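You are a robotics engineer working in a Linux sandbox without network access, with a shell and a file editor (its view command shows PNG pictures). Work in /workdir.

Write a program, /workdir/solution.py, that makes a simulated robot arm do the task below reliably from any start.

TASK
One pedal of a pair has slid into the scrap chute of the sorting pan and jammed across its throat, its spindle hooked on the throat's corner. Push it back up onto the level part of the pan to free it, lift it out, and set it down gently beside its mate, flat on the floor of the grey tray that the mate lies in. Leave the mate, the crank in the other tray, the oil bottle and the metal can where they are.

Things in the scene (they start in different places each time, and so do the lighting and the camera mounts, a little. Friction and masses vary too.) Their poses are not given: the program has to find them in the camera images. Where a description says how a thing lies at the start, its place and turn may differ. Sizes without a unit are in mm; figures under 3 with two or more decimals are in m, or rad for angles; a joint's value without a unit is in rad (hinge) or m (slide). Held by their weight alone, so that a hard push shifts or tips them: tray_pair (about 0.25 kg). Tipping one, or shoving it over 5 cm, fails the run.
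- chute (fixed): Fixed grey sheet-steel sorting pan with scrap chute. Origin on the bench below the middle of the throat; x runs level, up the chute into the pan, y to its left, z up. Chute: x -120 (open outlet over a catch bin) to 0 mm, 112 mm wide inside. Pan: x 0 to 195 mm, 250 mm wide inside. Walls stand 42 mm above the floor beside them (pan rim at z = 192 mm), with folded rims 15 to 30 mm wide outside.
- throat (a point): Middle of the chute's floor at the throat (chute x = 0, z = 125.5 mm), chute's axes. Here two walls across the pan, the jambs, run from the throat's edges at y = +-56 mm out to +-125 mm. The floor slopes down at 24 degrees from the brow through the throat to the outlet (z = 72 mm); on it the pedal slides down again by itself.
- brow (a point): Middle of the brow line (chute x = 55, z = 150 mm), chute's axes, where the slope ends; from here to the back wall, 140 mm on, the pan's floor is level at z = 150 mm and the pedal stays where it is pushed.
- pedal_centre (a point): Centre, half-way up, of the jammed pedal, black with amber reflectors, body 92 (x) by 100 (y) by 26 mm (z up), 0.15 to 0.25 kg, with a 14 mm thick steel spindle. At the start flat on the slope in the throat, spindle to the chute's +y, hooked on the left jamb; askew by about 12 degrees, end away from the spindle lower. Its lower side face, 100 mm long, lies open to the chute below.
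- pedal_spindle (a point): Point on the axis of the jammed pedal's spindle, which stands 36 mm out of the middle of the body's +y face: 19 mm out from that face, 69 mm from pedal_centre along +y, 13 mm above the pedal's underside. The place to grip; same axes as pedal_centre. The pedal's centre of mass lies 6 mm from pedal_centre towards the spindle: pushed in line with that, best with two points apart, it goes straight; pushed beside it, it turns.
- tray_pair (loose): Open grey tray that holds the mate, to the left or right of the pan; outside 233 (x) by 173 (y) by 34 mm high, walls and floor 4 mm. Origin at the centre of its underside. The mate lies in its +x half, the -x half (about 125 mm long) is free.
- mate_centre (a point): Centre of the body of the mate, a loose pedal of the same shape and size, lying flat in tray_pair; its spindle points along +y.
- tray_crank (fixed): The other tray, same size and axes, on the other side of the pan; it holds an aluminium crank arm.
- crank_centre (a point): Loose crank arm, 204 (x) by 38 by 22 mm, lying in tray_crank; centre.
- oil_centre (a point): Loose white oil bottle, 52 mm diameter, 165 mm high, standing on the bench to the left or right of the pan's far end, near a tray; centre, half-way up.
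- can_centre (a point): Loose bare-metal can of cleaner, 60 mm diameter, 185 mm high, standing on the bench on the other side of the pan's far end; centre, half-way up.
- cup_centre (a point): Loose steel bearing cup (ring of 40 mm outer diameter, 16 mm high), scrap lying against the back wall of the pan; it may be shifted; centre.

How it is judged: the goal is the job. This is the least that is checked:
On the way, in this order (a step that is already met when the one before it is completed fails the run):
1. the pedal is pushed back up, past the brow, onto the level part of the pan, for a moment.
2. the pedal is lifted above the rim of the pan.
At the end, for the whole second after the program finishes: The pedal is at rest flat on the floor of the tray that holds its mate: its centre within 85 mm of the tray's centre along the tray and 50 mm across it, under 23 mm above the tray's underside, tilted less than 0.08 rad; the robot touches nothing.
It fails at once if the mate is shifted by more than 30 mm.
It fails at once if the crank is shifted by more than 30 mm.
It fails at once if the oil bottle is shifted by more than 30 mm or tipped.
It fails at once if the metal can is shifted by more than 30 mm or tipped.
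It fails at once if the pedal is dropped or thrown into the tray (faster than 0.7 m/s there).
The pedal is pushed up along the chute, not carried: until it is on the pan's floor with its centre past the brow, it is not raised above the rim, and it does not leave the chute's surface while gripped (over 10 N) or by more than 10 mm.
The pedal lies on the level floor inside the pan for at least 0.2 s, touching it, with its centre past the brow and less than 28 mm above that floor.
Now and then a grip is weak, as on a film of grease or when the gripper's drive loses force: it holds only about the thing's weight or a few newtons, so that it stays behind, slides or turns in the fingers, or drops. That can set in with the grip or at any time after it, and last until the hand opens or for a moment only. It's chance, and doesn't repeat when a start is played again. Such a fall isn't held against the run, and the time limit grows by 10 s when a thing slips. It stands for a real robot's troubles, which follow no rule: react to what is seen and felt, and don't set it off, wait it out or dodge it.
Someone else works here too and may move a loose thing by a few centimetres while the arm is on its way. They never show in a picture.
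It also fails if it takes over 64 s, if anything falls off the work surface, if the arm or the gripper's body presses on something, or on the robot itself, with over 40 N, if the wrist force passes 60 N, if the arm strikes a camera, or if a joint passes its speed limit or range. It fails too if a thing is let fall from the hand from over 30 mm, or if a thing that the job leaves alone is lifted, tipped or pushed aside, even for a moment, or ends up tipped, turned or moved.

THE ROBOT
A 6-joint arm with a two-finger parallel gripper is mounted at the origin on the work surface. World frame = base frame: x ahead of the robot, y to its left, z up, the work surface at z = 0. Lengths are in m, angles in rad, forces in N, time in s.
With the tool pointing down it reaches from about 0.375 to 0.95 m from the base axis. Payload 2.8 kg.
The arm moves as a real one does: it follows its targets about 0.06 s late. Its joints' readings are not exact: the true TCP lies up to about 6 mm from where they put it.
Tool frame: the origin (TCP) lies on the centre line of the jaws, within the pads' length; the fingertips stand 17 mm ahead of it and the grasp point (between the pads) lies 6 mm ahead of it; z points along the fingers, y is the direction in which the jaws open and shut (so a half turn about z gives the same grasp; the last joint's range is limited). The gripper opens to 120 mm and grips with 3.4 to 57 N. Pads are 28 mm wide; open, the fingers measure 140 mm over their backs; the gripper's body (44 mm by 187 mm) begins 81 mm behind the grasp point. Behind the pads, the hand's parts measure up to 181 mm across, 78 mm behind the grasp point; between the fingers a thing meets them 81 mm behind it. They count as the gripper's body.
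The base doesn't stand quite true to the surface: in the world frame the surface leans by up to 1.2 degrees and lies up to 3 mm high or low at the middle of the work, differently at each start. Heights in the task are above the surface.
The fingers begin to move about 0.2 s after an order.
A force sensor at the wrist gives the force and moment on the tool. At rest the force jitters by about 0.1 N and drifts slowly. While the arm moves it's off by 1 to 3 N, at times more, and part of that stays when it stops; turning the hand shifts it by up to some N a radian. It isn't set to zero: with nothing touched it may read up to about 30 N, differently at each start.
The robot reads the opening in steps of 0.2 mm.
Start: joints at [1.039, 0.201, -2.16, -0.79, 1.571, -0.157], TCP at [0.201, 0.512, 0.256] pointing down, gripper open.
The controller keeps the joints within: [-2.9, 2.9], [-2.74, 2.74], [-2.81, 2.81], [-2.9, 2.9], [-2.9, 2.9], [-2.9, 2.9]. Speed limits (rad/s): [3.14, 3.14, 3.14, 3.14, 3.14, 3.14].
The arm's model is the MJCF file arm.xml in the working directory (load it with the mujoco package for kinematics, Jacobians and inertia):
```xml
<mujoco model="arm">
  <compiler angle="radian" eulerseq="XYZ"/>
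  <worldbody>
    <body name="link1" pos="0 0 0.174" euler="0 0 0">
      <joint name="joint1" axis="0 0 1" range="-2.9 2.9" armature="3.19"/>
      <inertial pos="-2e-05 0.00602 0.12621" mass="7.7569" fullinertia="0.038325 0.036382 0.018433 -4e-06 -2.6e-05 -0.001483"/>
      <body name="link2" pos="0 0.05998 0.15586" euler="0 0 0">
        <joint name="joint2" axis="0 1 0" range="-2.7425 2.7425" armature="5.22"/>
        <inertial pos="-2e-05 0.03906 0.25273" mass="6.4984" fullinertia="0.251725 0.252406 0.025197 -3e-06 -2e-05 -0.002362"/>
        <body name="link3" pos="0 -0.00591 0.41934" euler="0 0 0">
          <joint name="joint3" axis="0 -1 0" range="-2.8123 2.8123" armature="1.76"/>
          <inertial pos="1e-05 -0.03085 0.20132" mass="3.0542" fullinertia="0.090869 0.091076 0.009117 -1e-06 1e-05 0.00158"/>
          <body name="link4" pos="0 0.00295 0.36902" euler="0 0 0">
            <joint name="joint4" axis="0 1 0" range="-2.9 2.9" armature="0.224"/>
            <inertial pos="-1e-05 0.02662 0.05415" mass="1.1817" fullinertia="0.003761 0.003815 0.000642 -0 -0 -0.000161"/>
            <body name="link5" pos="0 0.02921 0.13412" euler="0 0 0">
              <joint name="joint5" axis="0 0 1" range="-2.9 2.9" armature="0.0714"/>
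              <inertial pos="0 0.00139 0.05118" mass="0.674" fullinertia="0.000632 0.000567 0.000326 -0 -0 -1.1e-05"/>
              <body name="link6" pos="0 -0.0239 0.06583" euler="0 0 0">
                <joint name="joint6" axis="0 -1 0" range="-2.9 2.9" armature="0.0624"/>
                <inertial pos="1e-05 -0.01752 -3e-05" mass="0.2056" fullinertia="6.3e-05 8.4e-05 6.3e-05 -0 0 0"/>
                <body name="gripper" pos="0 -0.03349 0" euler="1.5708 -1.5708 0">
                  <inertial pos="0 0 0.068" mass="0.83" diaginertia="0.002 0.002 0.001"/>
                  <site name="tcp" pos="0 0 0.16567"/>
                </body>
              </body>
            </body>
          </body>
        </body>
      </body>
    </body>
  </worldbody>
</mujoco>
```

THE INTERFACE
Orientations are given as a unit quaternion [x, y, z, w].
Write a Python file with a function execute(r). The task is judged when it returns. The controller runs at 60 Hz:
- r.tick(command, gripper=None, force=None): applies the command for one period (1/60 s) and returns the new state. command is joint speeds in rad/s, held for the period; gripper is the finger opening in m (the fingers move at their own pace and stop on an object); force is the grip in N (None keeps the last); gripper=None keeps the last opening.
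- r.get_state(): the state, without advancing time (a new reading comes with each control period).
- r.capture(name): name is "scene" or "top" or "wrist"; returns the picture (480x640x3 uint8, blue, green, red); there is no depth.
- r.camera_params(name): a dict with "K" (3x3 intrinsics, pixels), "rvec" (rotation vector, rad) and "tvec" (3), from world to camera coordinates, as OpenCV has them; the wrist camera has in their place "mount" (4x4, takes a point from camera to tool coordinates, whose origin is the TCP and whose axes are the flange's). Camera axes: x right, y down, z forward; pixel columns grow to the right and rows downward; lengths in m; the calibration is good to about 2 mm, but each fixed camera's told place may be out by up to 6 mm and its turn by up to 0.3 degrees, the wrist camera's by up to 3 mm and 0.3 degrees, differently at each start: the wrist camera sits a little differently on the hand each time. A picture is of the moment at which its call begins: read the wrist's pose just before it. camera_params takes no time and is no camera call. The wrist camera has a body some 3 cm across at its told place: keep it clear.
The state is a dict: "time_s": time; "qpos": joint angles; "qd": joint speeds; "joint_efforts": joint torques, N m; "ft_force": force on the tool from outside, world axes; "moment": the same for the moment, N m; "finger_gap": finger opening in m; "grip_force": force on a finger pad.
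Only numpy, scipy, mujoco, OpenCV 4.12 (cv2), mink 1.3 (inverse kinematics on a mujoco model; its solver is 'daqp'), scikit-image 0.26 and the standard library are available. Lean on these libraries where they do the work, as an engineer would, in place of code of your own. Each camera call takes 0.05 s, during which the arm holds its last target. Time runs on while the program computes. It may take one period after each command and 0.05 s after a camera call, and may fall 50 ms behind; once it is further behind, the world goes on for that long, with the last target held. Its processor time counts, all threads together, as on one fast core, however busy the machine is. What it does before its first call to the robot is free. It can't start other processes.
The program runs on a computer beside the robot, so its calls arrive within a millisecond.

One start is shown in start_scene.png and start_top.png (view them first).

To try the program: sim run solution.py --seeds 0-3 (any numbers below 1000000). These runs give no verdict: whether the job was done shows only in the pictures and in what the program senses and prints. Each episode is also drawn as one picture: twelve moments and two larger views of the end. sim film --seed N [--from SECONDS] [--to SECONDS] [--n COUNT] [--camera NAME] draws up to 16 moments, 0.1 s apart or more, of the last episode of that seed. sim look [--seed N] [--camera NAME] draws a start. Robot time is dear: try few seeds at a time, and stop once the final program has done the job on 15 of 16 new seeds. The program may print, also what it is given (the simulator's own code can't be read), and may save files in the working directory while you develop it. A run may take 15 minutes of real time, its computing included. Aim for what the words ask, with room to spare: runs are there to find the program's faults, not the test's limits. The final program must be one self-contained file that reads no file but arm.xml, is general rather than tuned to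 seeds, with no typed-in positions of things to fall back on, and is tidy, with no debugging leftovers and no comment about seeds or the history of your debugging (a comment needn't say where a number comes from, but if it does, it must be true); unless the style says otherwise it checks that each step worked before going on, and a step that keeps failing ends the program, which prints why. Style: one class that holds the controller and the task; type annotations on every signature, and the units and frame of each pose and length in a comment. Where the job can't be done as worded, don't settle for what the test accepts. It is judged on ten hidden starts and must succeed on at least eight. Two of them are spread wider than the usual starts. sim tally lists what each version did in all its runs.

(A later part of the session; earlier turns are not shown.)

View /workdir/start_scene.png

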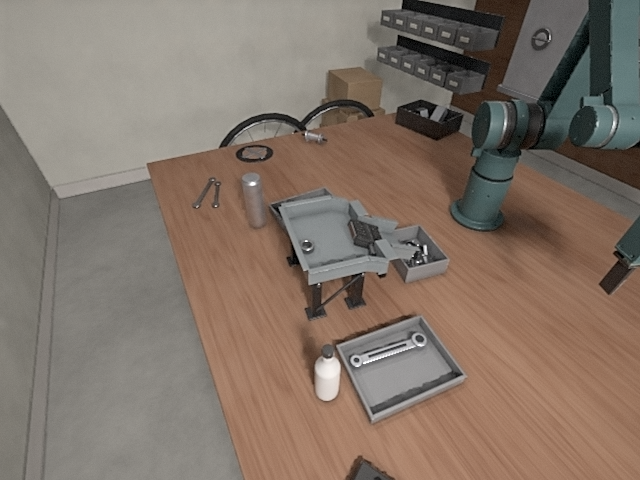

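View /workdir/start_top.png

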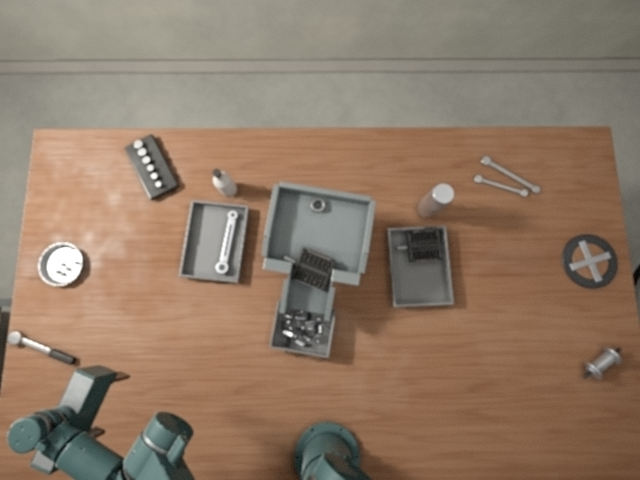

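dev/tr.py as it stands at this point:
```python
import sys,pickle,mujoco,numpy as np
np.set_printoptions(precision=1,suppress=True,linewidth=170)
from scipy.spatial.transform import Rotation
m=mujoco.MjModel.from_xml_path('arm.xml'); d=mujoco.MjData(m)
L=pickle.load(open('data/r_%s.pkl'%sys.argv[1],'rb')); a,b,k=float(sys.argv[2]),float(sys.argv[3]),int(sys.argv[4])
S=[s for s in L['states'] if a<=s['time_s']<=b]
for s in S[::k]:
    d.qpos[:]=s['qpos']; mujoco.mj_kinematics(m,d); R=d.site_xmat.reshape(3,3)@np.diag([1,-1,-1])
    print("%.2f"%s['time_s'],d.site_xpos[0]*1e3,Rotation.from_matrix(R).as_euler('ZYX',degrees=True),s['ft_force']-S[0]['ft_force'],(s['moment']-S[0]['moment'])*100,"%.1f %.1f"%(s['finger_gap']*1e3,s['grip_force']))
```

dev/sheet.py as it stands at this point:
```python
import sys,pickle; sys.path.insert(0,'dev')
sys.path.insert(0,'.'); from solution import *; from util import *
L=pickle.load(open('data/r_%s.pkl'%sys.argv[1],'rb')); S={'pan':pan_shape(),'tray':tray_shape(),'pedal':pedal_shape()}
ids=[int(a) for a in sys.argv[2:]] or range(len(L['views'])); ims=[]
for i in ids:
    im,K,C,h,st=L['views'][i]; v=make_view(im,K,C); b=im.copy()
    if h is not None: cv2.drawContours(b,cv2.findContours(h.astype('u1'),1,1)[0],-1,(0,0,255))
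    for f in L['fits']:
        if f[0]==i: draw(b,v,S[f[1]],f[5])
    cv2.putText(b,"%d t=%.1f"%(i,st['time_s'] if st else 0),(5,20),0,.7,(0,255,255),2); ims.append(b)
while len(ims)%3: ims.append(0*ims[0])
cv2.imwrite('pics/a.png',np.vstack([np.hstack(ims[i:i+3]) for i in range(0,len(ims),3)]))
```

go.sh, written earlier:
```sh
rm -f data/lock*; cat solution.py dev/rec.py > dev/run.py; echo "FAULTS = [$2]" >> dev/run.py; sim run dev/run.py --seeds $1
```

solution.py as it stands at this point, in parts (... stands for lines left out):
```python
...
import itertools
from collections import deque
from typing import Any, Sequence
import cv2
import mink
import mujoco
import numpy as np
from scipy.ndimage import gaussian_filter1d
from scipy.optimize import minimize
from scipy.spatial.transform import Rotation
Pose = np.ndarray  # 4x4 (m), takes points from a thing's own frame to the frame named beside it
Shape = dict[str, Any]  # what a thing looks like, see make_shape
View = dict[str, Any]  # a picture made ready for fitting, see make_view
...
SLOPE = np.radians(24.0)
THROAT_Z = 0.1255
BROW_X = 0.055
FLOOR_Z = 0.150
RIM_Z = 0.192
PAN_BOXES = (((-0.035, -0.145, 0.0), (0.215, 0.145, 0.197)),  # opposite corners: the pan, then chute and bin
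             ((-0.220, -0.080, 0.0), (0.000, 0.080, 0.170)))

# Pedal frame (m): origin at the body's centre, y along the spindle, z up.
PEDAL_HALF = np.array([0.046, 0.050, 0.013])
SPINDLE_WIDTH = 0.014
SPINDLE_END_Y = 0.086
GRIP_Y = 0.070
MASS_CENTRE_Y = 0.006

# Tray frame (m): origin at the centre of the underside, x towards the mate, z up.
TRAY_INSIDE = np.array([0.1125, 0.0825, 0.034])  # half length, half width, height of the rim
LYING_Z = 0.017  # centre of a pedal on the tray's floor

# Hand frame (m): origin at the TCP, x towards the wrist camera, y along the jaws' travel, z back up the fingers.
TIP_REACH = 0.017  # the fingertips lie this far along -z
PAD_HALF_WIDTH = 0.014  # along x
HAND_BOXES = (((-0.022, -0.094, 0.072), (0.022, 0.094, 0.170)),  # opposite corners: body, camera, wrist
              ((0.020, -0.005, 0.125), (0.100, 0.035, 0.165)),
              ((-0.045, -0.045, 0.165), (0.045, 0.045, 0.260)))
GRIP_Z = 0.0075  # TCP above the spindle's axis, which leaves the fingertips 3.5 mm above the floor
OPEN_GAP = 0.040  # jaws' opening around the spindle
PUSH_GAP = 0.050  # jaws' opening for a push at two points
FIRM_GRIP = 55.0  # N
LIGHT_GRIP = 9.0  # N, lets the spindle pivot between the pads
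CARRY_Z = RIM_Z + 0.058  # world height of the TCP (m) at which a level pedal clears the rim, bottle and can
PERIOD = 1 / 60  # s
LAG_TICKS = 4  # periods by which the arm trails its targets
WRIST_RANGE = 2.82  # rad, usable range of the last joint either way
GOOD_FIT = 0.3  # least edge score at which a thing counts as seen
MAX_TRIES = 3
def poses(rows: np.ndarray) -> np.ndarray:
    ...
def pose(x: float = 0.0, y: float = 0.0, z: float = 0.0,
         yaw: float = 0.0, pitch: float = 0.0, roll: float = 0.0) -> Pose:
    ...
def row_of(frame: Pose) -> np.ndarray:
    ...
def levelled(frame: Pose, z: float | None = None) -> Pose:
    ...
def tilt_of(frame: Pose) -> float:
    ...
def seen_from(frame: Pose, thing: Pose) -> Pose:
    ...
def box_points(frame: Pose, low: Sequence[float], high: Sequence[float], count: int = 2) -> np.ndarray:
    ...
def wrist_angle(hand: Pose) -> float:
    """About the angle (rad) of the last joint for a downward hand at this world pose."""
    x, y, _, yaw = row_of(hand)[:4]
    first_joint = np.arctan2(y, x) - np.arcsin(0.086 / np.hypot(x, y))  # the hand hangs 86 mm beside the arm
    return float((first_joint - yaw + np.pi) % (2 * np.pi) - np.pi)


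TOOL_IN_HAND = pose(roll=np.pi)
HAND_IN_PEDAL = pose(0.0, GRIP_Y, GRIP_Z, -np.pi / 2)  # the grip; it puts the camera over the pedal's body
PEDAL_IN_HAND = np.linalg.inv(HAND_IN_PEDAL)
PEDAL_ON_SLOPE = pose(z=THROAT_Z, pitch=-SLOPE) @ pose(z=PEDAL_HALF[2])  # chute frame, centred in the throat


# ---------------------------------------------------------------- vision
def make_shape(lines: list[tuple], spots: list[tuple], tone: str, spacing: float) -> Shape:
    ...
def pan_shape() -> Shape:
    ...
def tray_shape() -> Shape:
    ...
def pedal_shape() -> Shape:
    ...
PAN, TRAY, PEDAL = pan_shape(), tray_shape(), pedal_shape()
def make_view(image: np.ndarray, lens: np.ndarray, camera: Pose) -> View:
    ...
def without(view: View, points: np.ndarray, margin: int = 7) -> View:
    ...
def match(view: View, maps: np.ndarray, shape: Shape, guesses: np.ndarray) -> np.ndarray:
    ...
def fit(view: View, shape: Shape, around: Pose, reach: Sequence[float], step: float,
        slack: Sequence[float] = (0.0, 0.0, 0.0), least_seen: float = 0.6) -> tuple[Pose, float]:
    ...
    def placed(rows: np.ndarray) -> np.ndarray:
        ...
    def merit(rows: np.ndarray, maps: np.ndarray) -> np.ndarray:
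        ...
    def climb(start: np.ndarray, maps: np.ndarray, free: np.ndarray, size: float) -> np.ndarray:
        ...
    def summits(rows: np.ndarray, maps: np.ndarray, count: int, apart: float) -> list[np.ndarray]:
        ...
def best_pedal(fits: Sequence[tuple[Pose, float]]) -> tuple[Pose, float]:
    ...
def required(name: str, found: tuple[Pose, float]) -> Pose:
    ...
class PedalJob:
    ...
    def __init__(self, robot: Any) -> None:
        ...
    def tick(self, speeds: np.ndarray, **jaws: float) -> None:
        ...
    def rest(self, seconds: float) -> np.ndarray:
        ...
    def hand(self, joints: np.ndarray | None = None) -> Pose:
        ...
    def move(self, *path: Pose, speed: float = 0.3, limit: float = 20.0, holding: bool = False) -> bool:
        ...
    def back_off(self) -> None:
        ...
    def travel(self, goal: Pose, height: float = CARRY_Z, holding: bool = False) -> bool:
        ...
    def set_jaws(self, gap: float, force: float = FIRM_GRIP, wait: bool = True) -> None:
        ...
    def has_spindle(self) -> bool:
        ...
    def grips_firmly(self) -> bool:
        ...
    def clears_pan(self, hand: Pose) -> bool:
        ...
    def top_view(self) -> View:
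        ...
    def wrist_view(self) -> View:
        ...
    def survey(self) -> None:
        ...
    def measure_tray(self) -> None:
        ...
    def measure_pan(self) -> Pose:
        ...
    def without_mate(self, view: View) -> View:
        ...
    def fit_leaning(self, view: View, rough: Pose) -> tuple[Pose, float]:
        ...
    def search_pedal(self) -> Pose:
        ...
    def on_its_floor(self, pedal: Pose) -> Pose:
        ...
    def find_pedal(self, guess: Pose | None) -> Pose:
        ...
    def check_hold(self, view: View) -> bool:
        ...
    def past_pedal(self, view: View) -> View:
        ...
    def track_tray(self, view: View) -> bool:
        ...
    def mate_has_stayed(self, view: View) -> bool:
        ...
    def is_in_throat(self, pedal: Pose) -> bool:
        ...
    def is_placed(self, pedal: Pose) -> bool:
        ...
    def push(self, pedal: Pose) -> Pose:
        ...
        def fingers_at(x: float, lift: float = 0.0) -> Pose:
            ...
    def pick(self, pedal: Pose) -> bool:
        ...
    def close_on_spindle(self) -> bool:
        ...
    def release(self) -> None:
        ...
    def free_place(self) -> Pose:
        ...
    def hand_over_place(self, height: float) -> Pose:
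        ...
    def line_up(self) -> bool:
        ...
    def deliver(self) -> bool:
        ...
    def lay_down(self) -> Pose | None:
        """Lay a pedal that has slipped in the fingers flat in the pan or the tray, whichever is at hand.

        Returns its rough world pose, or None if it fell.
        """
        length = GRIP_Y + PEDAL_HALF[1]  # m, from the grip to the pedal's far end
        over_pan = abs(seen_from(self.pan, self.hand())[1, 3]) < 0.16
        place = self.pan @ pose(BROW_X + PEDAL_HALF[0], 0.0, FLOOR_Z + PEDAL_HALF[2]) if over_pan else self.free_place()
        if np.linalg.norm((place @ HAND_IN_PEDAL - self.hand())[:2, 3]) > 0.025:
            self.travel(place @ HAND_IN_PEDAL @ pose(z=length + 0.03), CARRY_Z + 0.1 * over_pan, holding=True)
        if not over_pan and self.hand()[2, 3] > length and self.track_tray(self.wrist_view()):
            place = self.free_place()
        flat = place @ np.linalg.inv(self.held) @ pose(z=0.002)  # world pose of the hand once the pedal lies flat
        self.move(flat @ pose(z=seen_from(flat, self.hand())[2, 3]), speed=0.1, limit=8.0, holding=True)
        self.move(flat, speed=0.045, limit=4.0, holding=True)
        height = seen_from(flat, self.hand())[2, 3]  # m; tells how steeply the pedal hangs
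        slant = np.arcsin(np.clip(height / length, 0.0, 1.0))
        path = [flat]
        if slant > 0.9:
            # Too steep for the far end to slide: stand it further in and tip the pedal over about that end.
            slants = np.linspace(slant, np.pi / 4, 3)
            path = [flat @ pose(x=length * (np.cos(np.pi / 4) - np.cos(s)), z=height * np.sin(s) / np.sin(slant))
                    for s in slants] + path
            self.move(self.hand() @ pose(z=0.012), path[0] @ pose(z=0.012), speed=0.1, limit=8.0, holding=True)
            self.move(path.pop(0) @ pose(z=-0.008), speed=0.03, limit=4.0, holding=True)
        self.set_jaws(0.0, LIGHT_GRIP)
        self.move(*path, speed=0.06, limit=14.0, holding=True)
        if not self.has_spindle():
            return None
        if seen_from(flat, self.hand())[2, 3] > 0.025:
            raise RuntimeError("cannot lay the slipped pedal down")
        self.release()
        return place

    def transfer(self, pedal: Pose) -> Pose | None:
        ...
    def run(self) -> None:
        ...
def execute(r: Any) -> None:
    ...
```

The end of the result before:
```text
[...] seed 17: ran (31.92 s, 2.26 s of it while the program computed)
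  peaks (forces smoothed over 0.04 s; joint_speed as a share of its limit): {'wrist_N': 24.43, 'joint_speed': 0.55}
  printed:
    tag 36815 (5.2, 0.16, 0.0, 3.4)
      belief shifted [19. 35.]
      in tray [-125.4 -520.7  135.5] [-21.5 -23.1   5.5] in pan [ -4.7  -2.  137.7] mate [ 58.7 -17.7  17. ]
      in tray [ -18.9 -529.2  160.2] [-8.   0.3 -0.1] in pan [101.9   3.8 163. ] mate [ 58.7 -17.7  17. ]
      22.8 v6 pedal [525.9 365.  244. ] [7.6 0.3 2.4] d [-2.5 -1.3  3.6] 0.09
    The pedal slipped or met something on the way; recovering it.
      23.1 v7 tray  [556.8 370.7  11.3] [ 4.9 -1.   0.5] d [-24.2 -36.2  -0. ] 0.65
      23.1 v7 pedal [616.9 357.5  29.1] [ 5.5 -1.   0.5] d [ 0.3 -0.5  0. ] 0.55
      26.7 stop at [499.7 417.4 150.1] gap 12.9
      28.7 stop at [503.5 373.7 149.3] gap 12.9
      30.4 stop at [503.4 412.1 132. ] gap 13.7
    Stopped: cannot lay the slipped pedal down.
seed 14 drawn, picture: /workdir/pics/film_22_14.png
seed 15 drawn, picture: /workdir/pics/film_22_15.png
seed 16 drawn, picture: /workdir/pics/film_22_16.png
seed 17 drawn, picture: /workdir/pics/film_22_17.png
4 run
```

```bash
cd /workdir; python dev/tr.py 36815 28.4 31 5; python dev/sheet.py 36815 5 6 7; sim film --seed 17 --from 26 --to 31 --n 8 --camera wrist; sim film --seed 17 --from 26 --to 31 --n 4 --camera scene
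```

```text
28.41 [505.5 372.4 163.2] [-84.7   0.8   1.3] [0. 0. 0.] [0. 0. 0.] 12.9 55.0
28.49 [505.6 372.4 160. ] [-84.7   0.7   1.3] [ 0.6 -1.2  0. ] [-2.4 -2.4 -1.9] 12.9 55.0
28.57 [504.2 372.7 154.8] [-84.7   0.6   1. ] [ 0.5  0.4 -0.8] [ 2.9  2.1 -1.2] 12.9 55.0
28.66 [503.5 373.1 151. ] [-84.6   0.6   0.9] [ 0.4 -0.3 -0.9] [ 0.8  1.9 -0.7] 12.9 55.0
28.74 [503.8 373.9 149.3] [-84.6   0.7   1. ] [ 0.  -0.6  3.7] [-4.8 26.2 -1.3] 12.9 55.0
28.82 [503.9 373.9 149.3] [-84.5   0.6   1.1] [-0.8 -1.4  7.2] [-10.7  16.8  -0.8] 12.9 55.0
28.91 [504.  374.  149.3] [-84.5   0.6   1.1] [-0.2 -0.7  6.1] [-9.6 18.7 -1.4] 12.9 55.0
28.99 [503.6 373.6 149.2] [-84.5   0.5   1. ] [ 1.6 -0.2  5.3] [  3.9 -21.3  -1.9] 13.7 9.0
29.07 [502.6 373.1 149.2] [-84.5   0.5   0.7] [ 1.  -0.4  4. ] [  5.4 -17.   -2.8] 13.7 9.0
29.16 [501.6 372.8 149.3] [-84.6   0.4   0.5] [ 0.3  0.1 -0.6] [ 3.  -0.8 -1.7] 13.7 9.0
29.24 [501.7 372.8 150.2] [-84.6   0.4   0.6] [ 0.9 -0.1 -0.1] [-2.3  2.3 -0.6] 13.7 9.0
29.32 [502.  373.  151.3] [-84.6   0.5   0.7] [0.5 0.1 0.2] [ 2.   0.3 -1.4] 13.7 9.0
29.41 [502.1 373.  151.6] [-84.6   0.5   0.7] [ 0.4 -0.5 -0.3] [ 1.   0.3 -0.8] 13.7 9.0
29.49 [502.1 373.  151.6] [-84.6   0.5   0.7] [ 0.4  0.  -0.2] [ 1.6  1.1 -0.7] 13.7 9.0
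29.57 [502.  373.  151.6] [-84.6   0.5   0.7] [ 0.3 -0.5 -0.6] [ 1.3  1.4 -1. ] 13.7 9.0
29.66 [502.1 373.  151.6] [-84.6   0.5   0.7] [ 0.4 -0.5 -0.1] [ 2.   1.5 -0.7] 13.7 9.0
29.74 [502.9 373.5 152.1] [-84.8   0.5   0.9] [-0.8 -1.1  0.3] [-8.1 12.  -0.5] 13.7 9.0
29.82 [505.6 377.8 151.8] [-84.9   0.7   1.3] [ 0.3 -0.6  0.9] [-1.  -9.5 -0.8] 13.7 9.0
29.91 [505.9 384.1 149.1] [-84.8   0.8   1.4] [-1.2 -0.5  7.8] [-5.5 27.6 -0.7] 13.7 9.0
29.99 [505.5 390.8 147. ] [-84.7   1.    1.5] [-2.1  0.  11.2] [18.8 40.3  0.4] 13.7 9.0
30.07 [504.8 394.9 143.7] [-84.7   0.9   1.4] [-0.1  0.9 11.2] [20.5  7.7 -2.8] 13.7 9.0
30.16 [504.2 398.9 140.6] [-84.7   0.8   1.4] [ 1.3  1.  11.8] [ 30.7 -10.9  -2.1] 13.7 9.0
30.24 [503.6 402.6 137.2] [-84.7   0.8   1.3] [ 1.4  0.9 11.9] [ 39.  -29.6  -3.3] 13.7 9.0
30.32 [503.  406.3 133.7] [-84.7   0.7   1.3] [ 2.3  1.9 10.9] [ 45.7 -36.3  -0.9] 13.7 9.6
30.41 [503.4 410.9 132.3] [-84.7   0.8   1.5] [-2.6  0.2 23.7] [-24.   78.6  -6.5] 13.7 22.5
30.49 [503.  415.  131.5] [-84.6   1.    1.6] [-2.1  4.5 23.4] [47.8 52.3 -7.3] 13.7 22.2
30.57 [503.6 412.6 132.2] [-84.6   0.9   1.5] [-1.2  1.3 14.1] [19.6 53.7 -6.3] 13.7 16.7
picture: /workdir/pics/part_3_17.png
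picture: /workdir/pics/part_4_17.png
```

View /workdir/pics/part_3_17.png

View /workdir/pics/part_4_17.png

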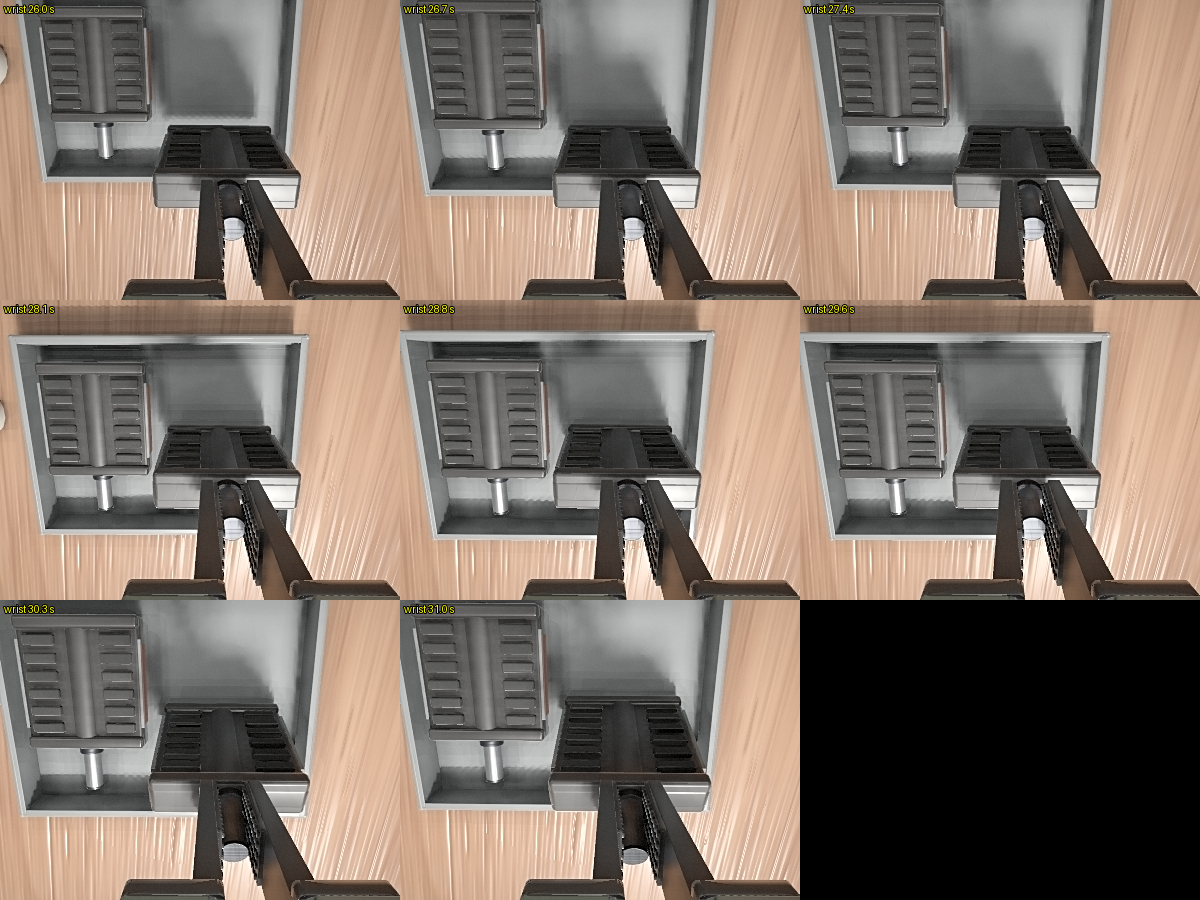

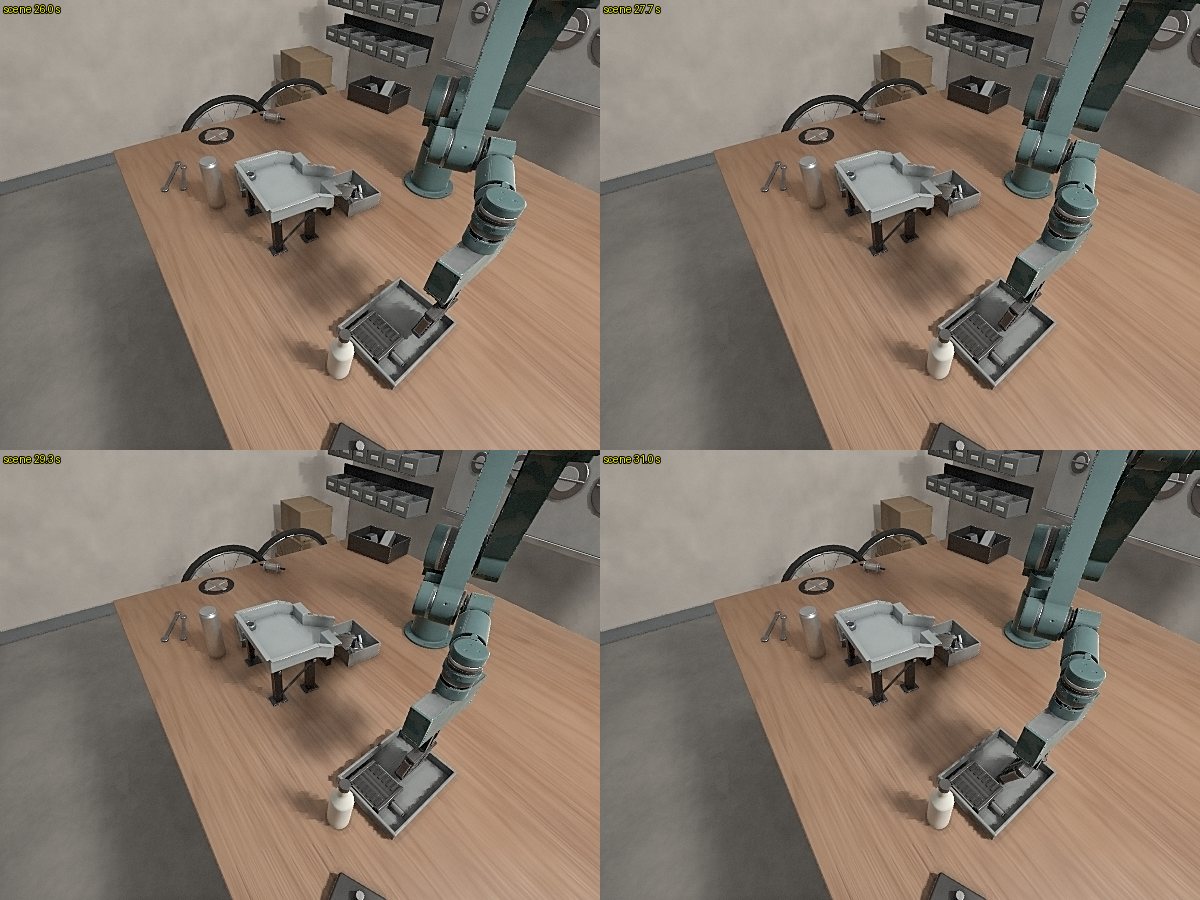

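```bash
cd /workdir; python - <<'E'
s=open('solution.py').read()
def rep(a,b):
    global s
    assert s.count(a)==1,(a,s.count(a)); s=s.replace(a,b)
def between(a,b,new):
    global s
    i=s.index(a); j=s.index(b,i); s=s[:i]+new+s[j:]
between("        height = seen_from(flat, self.hand())[2, 3]","        if not self.has_spindle():\n            return None\n        if seen_from",'''        arc = [flat @ point for point in tipping_arc(seen_from(flat, self.hand())[2, 3])]
        if arc:
            self.move(self.hand() @ pose(z=0.012), arc[0] @ pose(z=0.014), speed=0.1, limit=8.0, holding=True)
            self.move(arc[0] @ pose(z=-0.004), speed=0.03, limit=4.0, holding=True)
        self.set_jaws(0.0, LIGHT_GRIP)
        self.move(*arc, flat, speed=0.06, limit=18.0, holding=True)
''')
rep("        length = GRIP_Y + PEDAL_HALF[1]  # m, from the grip to the pedal's far end\n","")
rep("pose(z=length + 0.03)","pose(z=HANG_LENGTH + 0.03)"); rep("self.hand()[2, 3] > length","self.hand()[2, 3] > HANG_LENGTH")
rep("MASS_CENTRE_Y = 0.006\n","MASS_CENTRE_Y = 0.006\nHANG_LENGTH = GRIP_Y + PEDAL_HALF[1]  # from the grip to the far end\n")
rep('''TOOL_IN_HAND = pose''','''def tipping_arc(height: float) -> list[Pose]:
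    """Hand poses that tip a hanging pedal about its far end until that end can slide; none if it can already.

    The poses and `height` (m), at which the far end met the floor, are in the frame of the hand at a flat pedal.
    """
    pivot = height + PEDAL_HALF[2]  # m, the grip above the floor
    sliding, upright = 0.95, 1.68  # rad, slants of the line from the far end's lower edge to the grip
    slant = upright if pivot > 0.92 * HANG_LENGTH else np.arcsin(np.clip(pivot / HANG_LENGTH, 0.0, 1.0))
    if slant <= sliding:
        return []
    radius = pivot / np.sin(slant) - 0.002  # m; a little short, to keep the far end pressed to the floor
    inwards = min(radius * (np.cos(sliding) - np.cos(slant)), 0.065)  # m; further in it would meet the wall
    return [pose(x=inwards - radius * (np.cos(s) - np.cos(slant)), z=radius * np.sin(s) - PEDAL_HALF[2])
            for s in np.linspace(slant, sliding, 4)]


TOOL_IN_HAND = pose''')
open('solution.py','w').write(s)
E
sh dev/go.sh 17-19 "(5.2,0.16,0.0,3.4),(5.2,0.13,0.0,3.4),(2.4,0.17,0.0,3.4)"
```

```text
seed 17: ran (33.2 s, 2.32 s of it while the program computed)
  peaks (forces smoothed over 0.04 s; joint_speed as a share of its limit): {'wrist_N': 26.43, 'joint_speed': 0.55}
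  printed:
    tag 36815 (5.2, 0.16, 0.0, 3.4)
      in tray [-123.6 -482.1  135.2] [-23.9 -23.    5.5] in pan [ -4.6  -1.9 137.7] mate [ 58.8 -17.6  17. ]
      in tray [ -17.6 -494.6  159.8] [-10.3   0.4   0. ] in pan [101.8   4.  163. ] mate [ 58.8 -17.6  17. ]
      22.8 v6 pedal [516.5 343.5 229.6] [-3.   0.4  0.8] d [ 5.8 -6.7  2.5] 0.09
    The pedal slipped or met something on the way; recovering it.
      23.2 v7 tray  [557.1 370.1  11.3] [ 5.1 -1.   0.5] d [-3.3 -2.5 -0. ] 0.62
      23.2 v7 pedal [616.5 357.3  29.2] [ 5.3 -1.   0.5] d [-0.4 -0.3  0. ] 0.53
      31.7 stop at [497.1 463.1 128.2] gap 13.7
    Stopped: cannot lay the slipped pedal down.
seed 18: ran (46.09 s, 3.16 s of it while the program computed)
  peaks (forces smoothed over 0.04 s; joint_speed as a share of its limit): {'wrist_N': 12.14, 'joint_speed': 0.49}
  printed:
    tag 76260 (2.4, 0.17, 0.0, 3.4)
      in tray [186.3 523.4 143.6] [-35.  -23.4   5.9] in pan [ -3.9  -1.8 138. ] mate [ 58.6 -15.9  17. ]
      in tray [287.3 494.7 168.8] [-21.   -0.1   0.3] in pan [100.7   7.7 163. ] mate [ 58.6 -15.9  17. ]
      20.3 v4 pedal [652.5  51.5 192.2] [-13.9  -1.8   2.8] d [-0.5  0.9 -2.3] 0.55
      21.7 v6 pedal [651.3  71.6 241.5] [-17.    0.3  12.9] d [-6.1 20.5 -2.3] 0.12
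    The pedal slipped or met something on the way; recovering it.
      24.4 stop at [666.9 110.4 182.4] gap 13.1
      27.8 v7 pedal [653.6  41.6 168.2] [-14.3  -1.2   0.7] d [ 2.9  0.  -2.9] 0.61
      in tray [287.5 486.5 168.8] [-21.6  -0.1   0.3] in pan [103.9   0.  163. ] mate [ 58.6 -15.9  17. ]
      32.4 v8 pedal [653.7  40.4 191.9] [-14.6  -1.5   3. ] d [-0.5  0.5 -2.7] 0.54
      33.6 v9 pedal [653.2  40.2 241. ] [-14.2  -0.1   0.8] d [-0.5  0.1 -2.9] 0.52
      37.5 v10 pedal [ 380.9 -501.5  183.1] [ 7.  -1.2  3.8] d [-0.4  0.7 -3.1] 0.59
      37.5 v10 tray  [ 433.4 -477.7    2.6] [ 7.3 -1.1 -0.7] d [ 0.   1.3 -0. ] 0.61
      37.5 v10 pedal [ 492.7 -486.8   20.9] [ 4.7 -1.1 -0.6] d [-0.5 -1.   0. ] 0.61
      39.4 v11 pedal [ 384.2 -502.7   63.8] [ 7.4 -1.5  3.3] d [-0.4  0.6 -2.8] 0.58
      39.4 v11 pedal [ 492.8 -486.6   20.9] [ 4.3 -1.2 -0.6] d [0.1 0.3 0. ] 0.54
      42.0 stop at [ 376.  -433.4   25.3] gap 13.1
      44.5 v12 pedal [ 384.8 -503.3   17.7] [ 7.4 -1.7  1. ] d [ 0.2 -1.5 -1.1] 0.62
      in tray [-51.1 -19.5  17. ] [0.2 0.  0. ] in pan [ -31.9 -593.1   14.2] mate [ 58.  -16.8  17. ]
    Done: the pedal lies flat in the tray beside its mate.
seed 19: ran (43.67 s, 3.38 s of it while the program computed)
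  peaks (forces smoothed over 0.04 s; joint_speed as a share of its limit): {'wrist_N': 4.21, 'joint_speed': 0.54}
  printed:
    tag 83855 (5.2, 0.13, 0.0, 3.4)
      in tray [ -95.7 -237.3  135.7] [-31.6 -23.6   5.4] in pan [ -4.5  -1.9 137.7] mate [ 58.3 -20.5  17. ]
      in tray [   8.9 -264.7  161.3] [-17.9  -0.2  -0.2] in pan [103.6   3.8 163. ] mate [ 58.3 -20.5  17. ]
    The pedal slipped or met something on the way; recovering it.
      25.8 v7 pedal [620.9  15.8 166.1] [-14.1  -2.8   0.3] d [ 1.5 -0.3  0.2] 0.58
      in tray [   6.6 -268.2  161.3] [-17.4  -0.2  -0.2] in pan [102.5  -0.3 163. ] mate [ 58.3 -20.5  17. ]
    The grip feels weak; taking a fresh hold.
      31.6 v8 pedal [622.8  15.9 185.9] [-14.4  -0.8   3. ] d [ 1.3  1.2 -2.8] 0.54
      32.8 v9 pedal [622.1  15.9 241.2] [-14.4   0.2   1.7] d [ 1.4  0.9 -2.7] 0.54
      35.2 v10 pedal [548.3 263.3 186.3] [ 3.3 -0.6  2.6] d [ 1.3  1.1 -2.9] 0.53
      35.2 v10 tray  [602.  282.3   5.4] [ 3.  -1.1  0.2] d [ 0.2 -1.6  0. ] 0.65
      35.2 v10 pedal [660.3 264.   23.4] [ 3.2 -1.1  0.2] d [-0.6 -0.7  0. ] 0.52
      37.1 v11 pedal [552.  261.2  64.8] [ 2.9 -0.8  1.8] d [ 1.3  0.9 -3.1] 0.52
      37.1 v11 pedal [660.  263.5  23.4] [ 3.1 -1.1  0.2] d [-0.4 -0.5  0. ] 0.51
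      39.7 stop at [546.8 331.1  29.7] gap 13.1
      42.1 v12 pedal [553.7 261.2  20.9] [ 2.9 -0.7  5. ] d [ 1.5 -0.6 -0.6] 0.61
      in tray [-49.  -18.6  17. ] [-0.  0.  0.] in pan [-26.6 220.   20. ] mate [ 57.7 -21.3  17. ]
    Done: the pedal lies flat in the tray beside its mate.
seed 17 drawn, picture: /workdir/pics/film_25_17.png
seed 18 drawn, picture: /workdir/pics/film_25_18.png
seed 19 drawn, picture: /workdir/pics/film_25_19.png
3 run
```

```bash
cd /workdir; python dev/tr.py 36815 25.5 32.3 9; python dev/tr.py 83855 19 25 15;  sim film --seed 17 --from 25.5 --to 32.5 --n 12 --camera wrist
```

View /workdir/pics/part_5_17.png

```text
25.50 [503.7 362.7 250.8] [-84.5   0.6   1.1] [0. 0. 0.] [0. 0. 0.] 12.9 55.0
25.65 [504.3 351.1 250.2] [-84.5   0.5   1. ] [-1.  -0.  -0.5] [-10.4   2.1  -0.2] 12.9 55.0
25.80 [504.5 349.6 250.3] [-84.5   0.6   1.1] [-1.2  0.8 -0.7] [2.4 2.1 1.6] 12.9 55.0
25.95 [504.5 349.6 250.3] [-84.5   0.6   1.1] [-1.1  0.5 -0.8] [-0.3  3.9 -0.1] 12.9 55.0
26.10 [504.5 349.6 250.3] [-84.5   0.6   1.1] [-1.   0.6 -1. ] [0.3 3.  1.6] 12.9 55.0
26.25 [506.3 350.5 251.1] [-84.5   0.7   1.5] [-0.1  1.3  0.7] [ 5.9 -5.2  1.1] 12.9 55.0
26.40 [504.1 349.4 241.1] [-84.5   0.5   0.9] [-1.3 -0.3 -1.4] [-5.3  6.3 -0.3] 12.9 55.0
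26.55 [503.9 350.7 236.2] [-84.4   0.5   0.9] [-0.9  1.1  0. ] [ 1.3  2.9 -0.4] 12.9 55.0
26.70 [503.8 350.8 232. ] [-84.4   0.4   0.9] [-0.8  0.8 -0.4] [-0.5  4.1  0.3] 12.9 55.0
26.85 [503.8 350.8 230.8] [-84.4   0.4   0.9] [-1.   0.7 -0.5] [-0.3  4.6  1.2] 12.9 55.0
27.00 [503.9 350.9 230.9] [-84.4   0.4   1. ] [-1.1  0.3 -0.8] [0.9 7.3 1.8] 13.7 9.0
27.15 [503.9 350.9 230.9] [-84.4   0.4   1. ] [-0.8  0.5 -1.1] [0.7 5.  0.6] 13.7 9.0
27.30 [504.  350.9 231. ] [-84.4   0.4   1. ] [-1.   0.3 -0.9] [0.7 3.9 1.4] 13.7 9.0
27.45 [504.  350.9 231. ] [-84.4   0.4   1. ] [-0.9  0.2 -0.6] [-0.   3.9  0.5] 13.7 9.0
27.60 [504.  350.8 231.1] [-84.4   0.4   1. ] [-0.6  0.5 -0.8] [-0.4  2.5  0.9] 13.7 9.0
27.75 [503.5 350.6 233.8] [-84.4   0.4   1. ] [-1.4 -0.2 -0.4] [-3.6  5.9  1.1] 13.7 9.0
27.90 [505.5 356.7 238.9] [-84.8   0.6   1.2] [ 0.1  0.1 -1.1] [-9.1  0.8  0. ] 13.7 9.0
28.05 [504.1 369.4 240.1] [-84.5   0.7   1.3] [-1.  -0.4 -1.1] [0.8 3.  0.6] 13.7 9.0
28.20 [500.9 378.9 235.1] [-84.4   0.5   0.9] [-0.6  0.6 -2.2] [-0.6  3.9  0.9] 13.7 9.0
28.35 [500.5 388.3 235.3] [-84.4   0.6   0.9] [-1.6  1.  -0.7] [-0.9  2.2 -0.6] 13.7 9.0
28.50 [499.6 396.9 235. ] [-84.4   0.5   0.9] [-0.6  0.3 -0.5] [-1.   3.7  0.5] 13.7 9.0
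28.65 [499.1 405.3 234.5] [-84.4   0.5   1. ] [-0.8  0.3 -1.7] [-0.3  3.4  0.1] 13.7 9.0
28.80 [498.2 413.7 232.3] [-84.4   0.4   1. ] [-0.8 -0.4 -0.9] [-0.3  2.2  0.5] 13.7 9.0
28.95 [497.5 422.3 230.2] [-84.4   0.4   1. ] [-0.8 -0.1  0.3] [-0.5  3.7  0.3] 13.7 9.0
29.10 [496.7 431.  228.2] [-84.5   0.5   1. ] [-1.3 -0.1 -0.7] [-1.   3.1  0.4] 13.7 9.0
29.25 [495.9 439.7 226. ] [-84.5   0.5   1. ] [-0.3  0.8 -0.9] [-0.5  4.3  0.6] 13.7 9.0
29.40 [495.1 448.4 223.8] [-84.5   0.5   1. ] [-1.2 -0.3 -0. ] [-0.7  3.1  0.7] 13.7 9.0
29.55 [494.2 456.5 220.4] [-84.5   0.4   1. ] [-0.7  0.9 -0.1] [0.3 3.2 0.8] 13.7 9.0
29.70 [492.7 463.8 215. ] [-84.5   0.3   0.7] [-0.6  0.   0.2] [-0.7  3.7  0.6] 13.7 9.0
29.85 [492.7 472.2 211.6] [-84.5   0.4   0.9] [-0.9 -0.2 -0.4] [0.8 3.6 1.2] 13.7 9.0
30.00 [492.6 480.6 208.2] [-84.5   0.5   1.1] [-1.3  0.3 -1.1] [-1.   3.  -0.3] 13.7 9.0
30.15 [491.9 488.5 203.8] [-84.5   0.5   1.1] [-0.   0.2 -0.2] [-0.7  3.1  1.2] 13.7 9.0
30.30 [491.3 495.5 199.4] [-84.4   0.6   1.1] [-0.9  1.2 -1. ] [ 3.6  4.7 -0.2] 13.7 9.0
30.45 [492.5 496.6 194. ] [-84.4   0.6   1.3] [-0.5  0.4 -0. ] [-7.9  2.4  1. ] 13.7 9.0
30.60 [490.9 493.8 185.9] [-84.3   0.6   1.2] [-1.2  0.2  0.3] [ 5.1  9.3 -0.1] 13.7 9.0
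30.75 [491.6 485.5 174.7] [-84.5   0.4   0.9] [-0.4  0.7 -0.3] [-1.6  3.5  0.4] 13.7 9.0
30.90 [493.4 480.9 167.5] [-84.5   0.4   1. ] [-0.5  0.3 -1.1] [1.9 2.7 1.4] 13.7 9.0
31.05 [493.6 476.8 159.1] [-84.5   0.4   1. ] [ 0.4  0.9 -1.3] [2.4 3.7 0.7] 13.7 9.0
31.20 [494.1 473.2 151.3] [-84.5   0.4   1. ] [-1.1  0.9 -1. ] [3.6 4.4 0.2] 13.7 9.0
31.35 [496.4 472.3 147.7] [-84.4   0.9   1.4] [-4.   1.3 11.2] [-3.6 71.6  3.1] 13.7 9.0
31.50 [496.6 467.1 138.1] [-84.5   0.7   1.3] [-1.  -0.8 10.6] [-20.   25.1  -0.5] 13.7 9.0
31.65 [496.9 463.1 129.5] [-84.5   0.7   1.2] [-1.4  1.3 10.8] [17.7 10.8  0.7] 13.7 9.0
31.80 [497.9 462.8 128.2] [-84.4   1.    1.5] [-1.3  1.8 19.3] [37.  41.  -2.5] 13.7 17.9
19.00 [639.9  88.1 226.5] [-104.4    0.     0.2] [0. 0. 0.] [0. 0. 0.] 13.1 55.0
19.25 [640.5  88.2 250.8] [-104.4   -0.    -0. ] [-1.  -0.9 -2.2] [ 4.9  7.2 -0.1] 13.1 55.0
19.77 [640.6  87.5 251.7] [-104.5    0.    -0. ] [-1.3 -1.  -1. ] [ 3.9  1.9 -0.5] 13.1 55.0
20.27 [641.6  87.5 252.6] [-104.5    0.1    0.2] [-1.2 -0.7 -1.4] [ 2.9  1.8 -1. ] 13.1 55.0
20.52 [643.2  87.5 254.1] [-104.3    0.3    0.8] [ 0.7 -0.2  0.1] [  3.  -11.4   1.3] 13.1 55.0
20.77 [632.7  84.3 250.4] [-103.7    0.3    1. ] [-1.4 -1.  -0.9] [ 2.3  4.4 -0.1] 13.1 55.0
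21.02 [633.1  83.7 251.7] [-103.6    0.2    1.2] [-1.1 -1.1 -0.8] [3.9 3.3 0.8] 13.1 55.0
21.27 [635.2  83.7 250.3] [-103.6    0.3    1.7] [-1.4 -0.1  0.1] [ 3.5 -1.5  2. ] 13.1 55.0
21.52 [633.3  83.7 232. ] [-103.6    0.2    1. ] [-1.6 -0.4 -1.1] [ 5.7  3.5 -0.7] 13.1 55.0
21.77 [633.8  83.6 221.3] [-103.7    0.2    1. ] [-1.5 -1.2 -1.8] [4.4 4.2 1. ] 13.1 55.0
22.02 [634.2  83.6 210.6] [-103.7    0.2    1.1] [-1.  -1.4 -0.2] [ 5.   4.3 -0.2] 13.1 55.0
22.27 [634.4  83.7 201.7] [-103.7    0.2    1.1] [-1.  -0.3 -0.3] [-5.6 -0.5  3.1] 13.7 9.0
22.52 [634.5  83.8 201.9] [-103.7    0.3    1.1] [-1.2 -1.3  0.1] [-23.8   7.5   0.6] 13.7 9.0
22.77 [634.5  83.9 201.9] [-103.7    0.3    1.1] [-1.2 -1.3  0.6] [-22.6   8.3   0.9] 13.7 9.0
23.02 [634.4  84.  201.8] [-103.7    0.3    1.1] [-0.8 -1.2  0.5] [-20.9   4.1   3. ] 13.7 9.0
23.27 [634.3  84.3 186.6] [-103.7    0.3    1. ] [-0.9 -1.5  0.8] [-5.7  2.7  2.5] 13.7 9.0
23.52 [634.9  83.9 175. ] [-103.7    0.3    1.1] [-1.7 -0.9  0.5] [-2.9 17.6 -5.7] 13.7 9.0
23.77 [635.1  83.9 175. ] [-103.6    0.1    1.2] [-1.5 -1.4  1.8] [-17.5  19.3  -1.6] 13.1 55.0
24.02 [635.1  84.2 174.9] [-103.6    0.2    1.2] [-1.3 -0.7  0.8] [-6.7  7.1 -0.3] 39.2 0.0
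24.27 [635.1  84.1 174.9] [-103.6    0.2    1.2] [-1.4 -0.9  0.7] [-7.6  8.4 -0.2] 40.0 0.0
24.52 [632.5  84.5 178.8] [-103.6    0.2    0.7] [-1.4 -0.2 -1.4] [-6.   6.1 -0.1] 40.0 0.0
24.77 [633.6  84.6 215.6] [-103.6    0.3    1.3] [-0.6 -1.5  1.5] [-7.4  7.6  0.4] 40.0 0.0
picture: /workdir/pics/part_5_17.png
```

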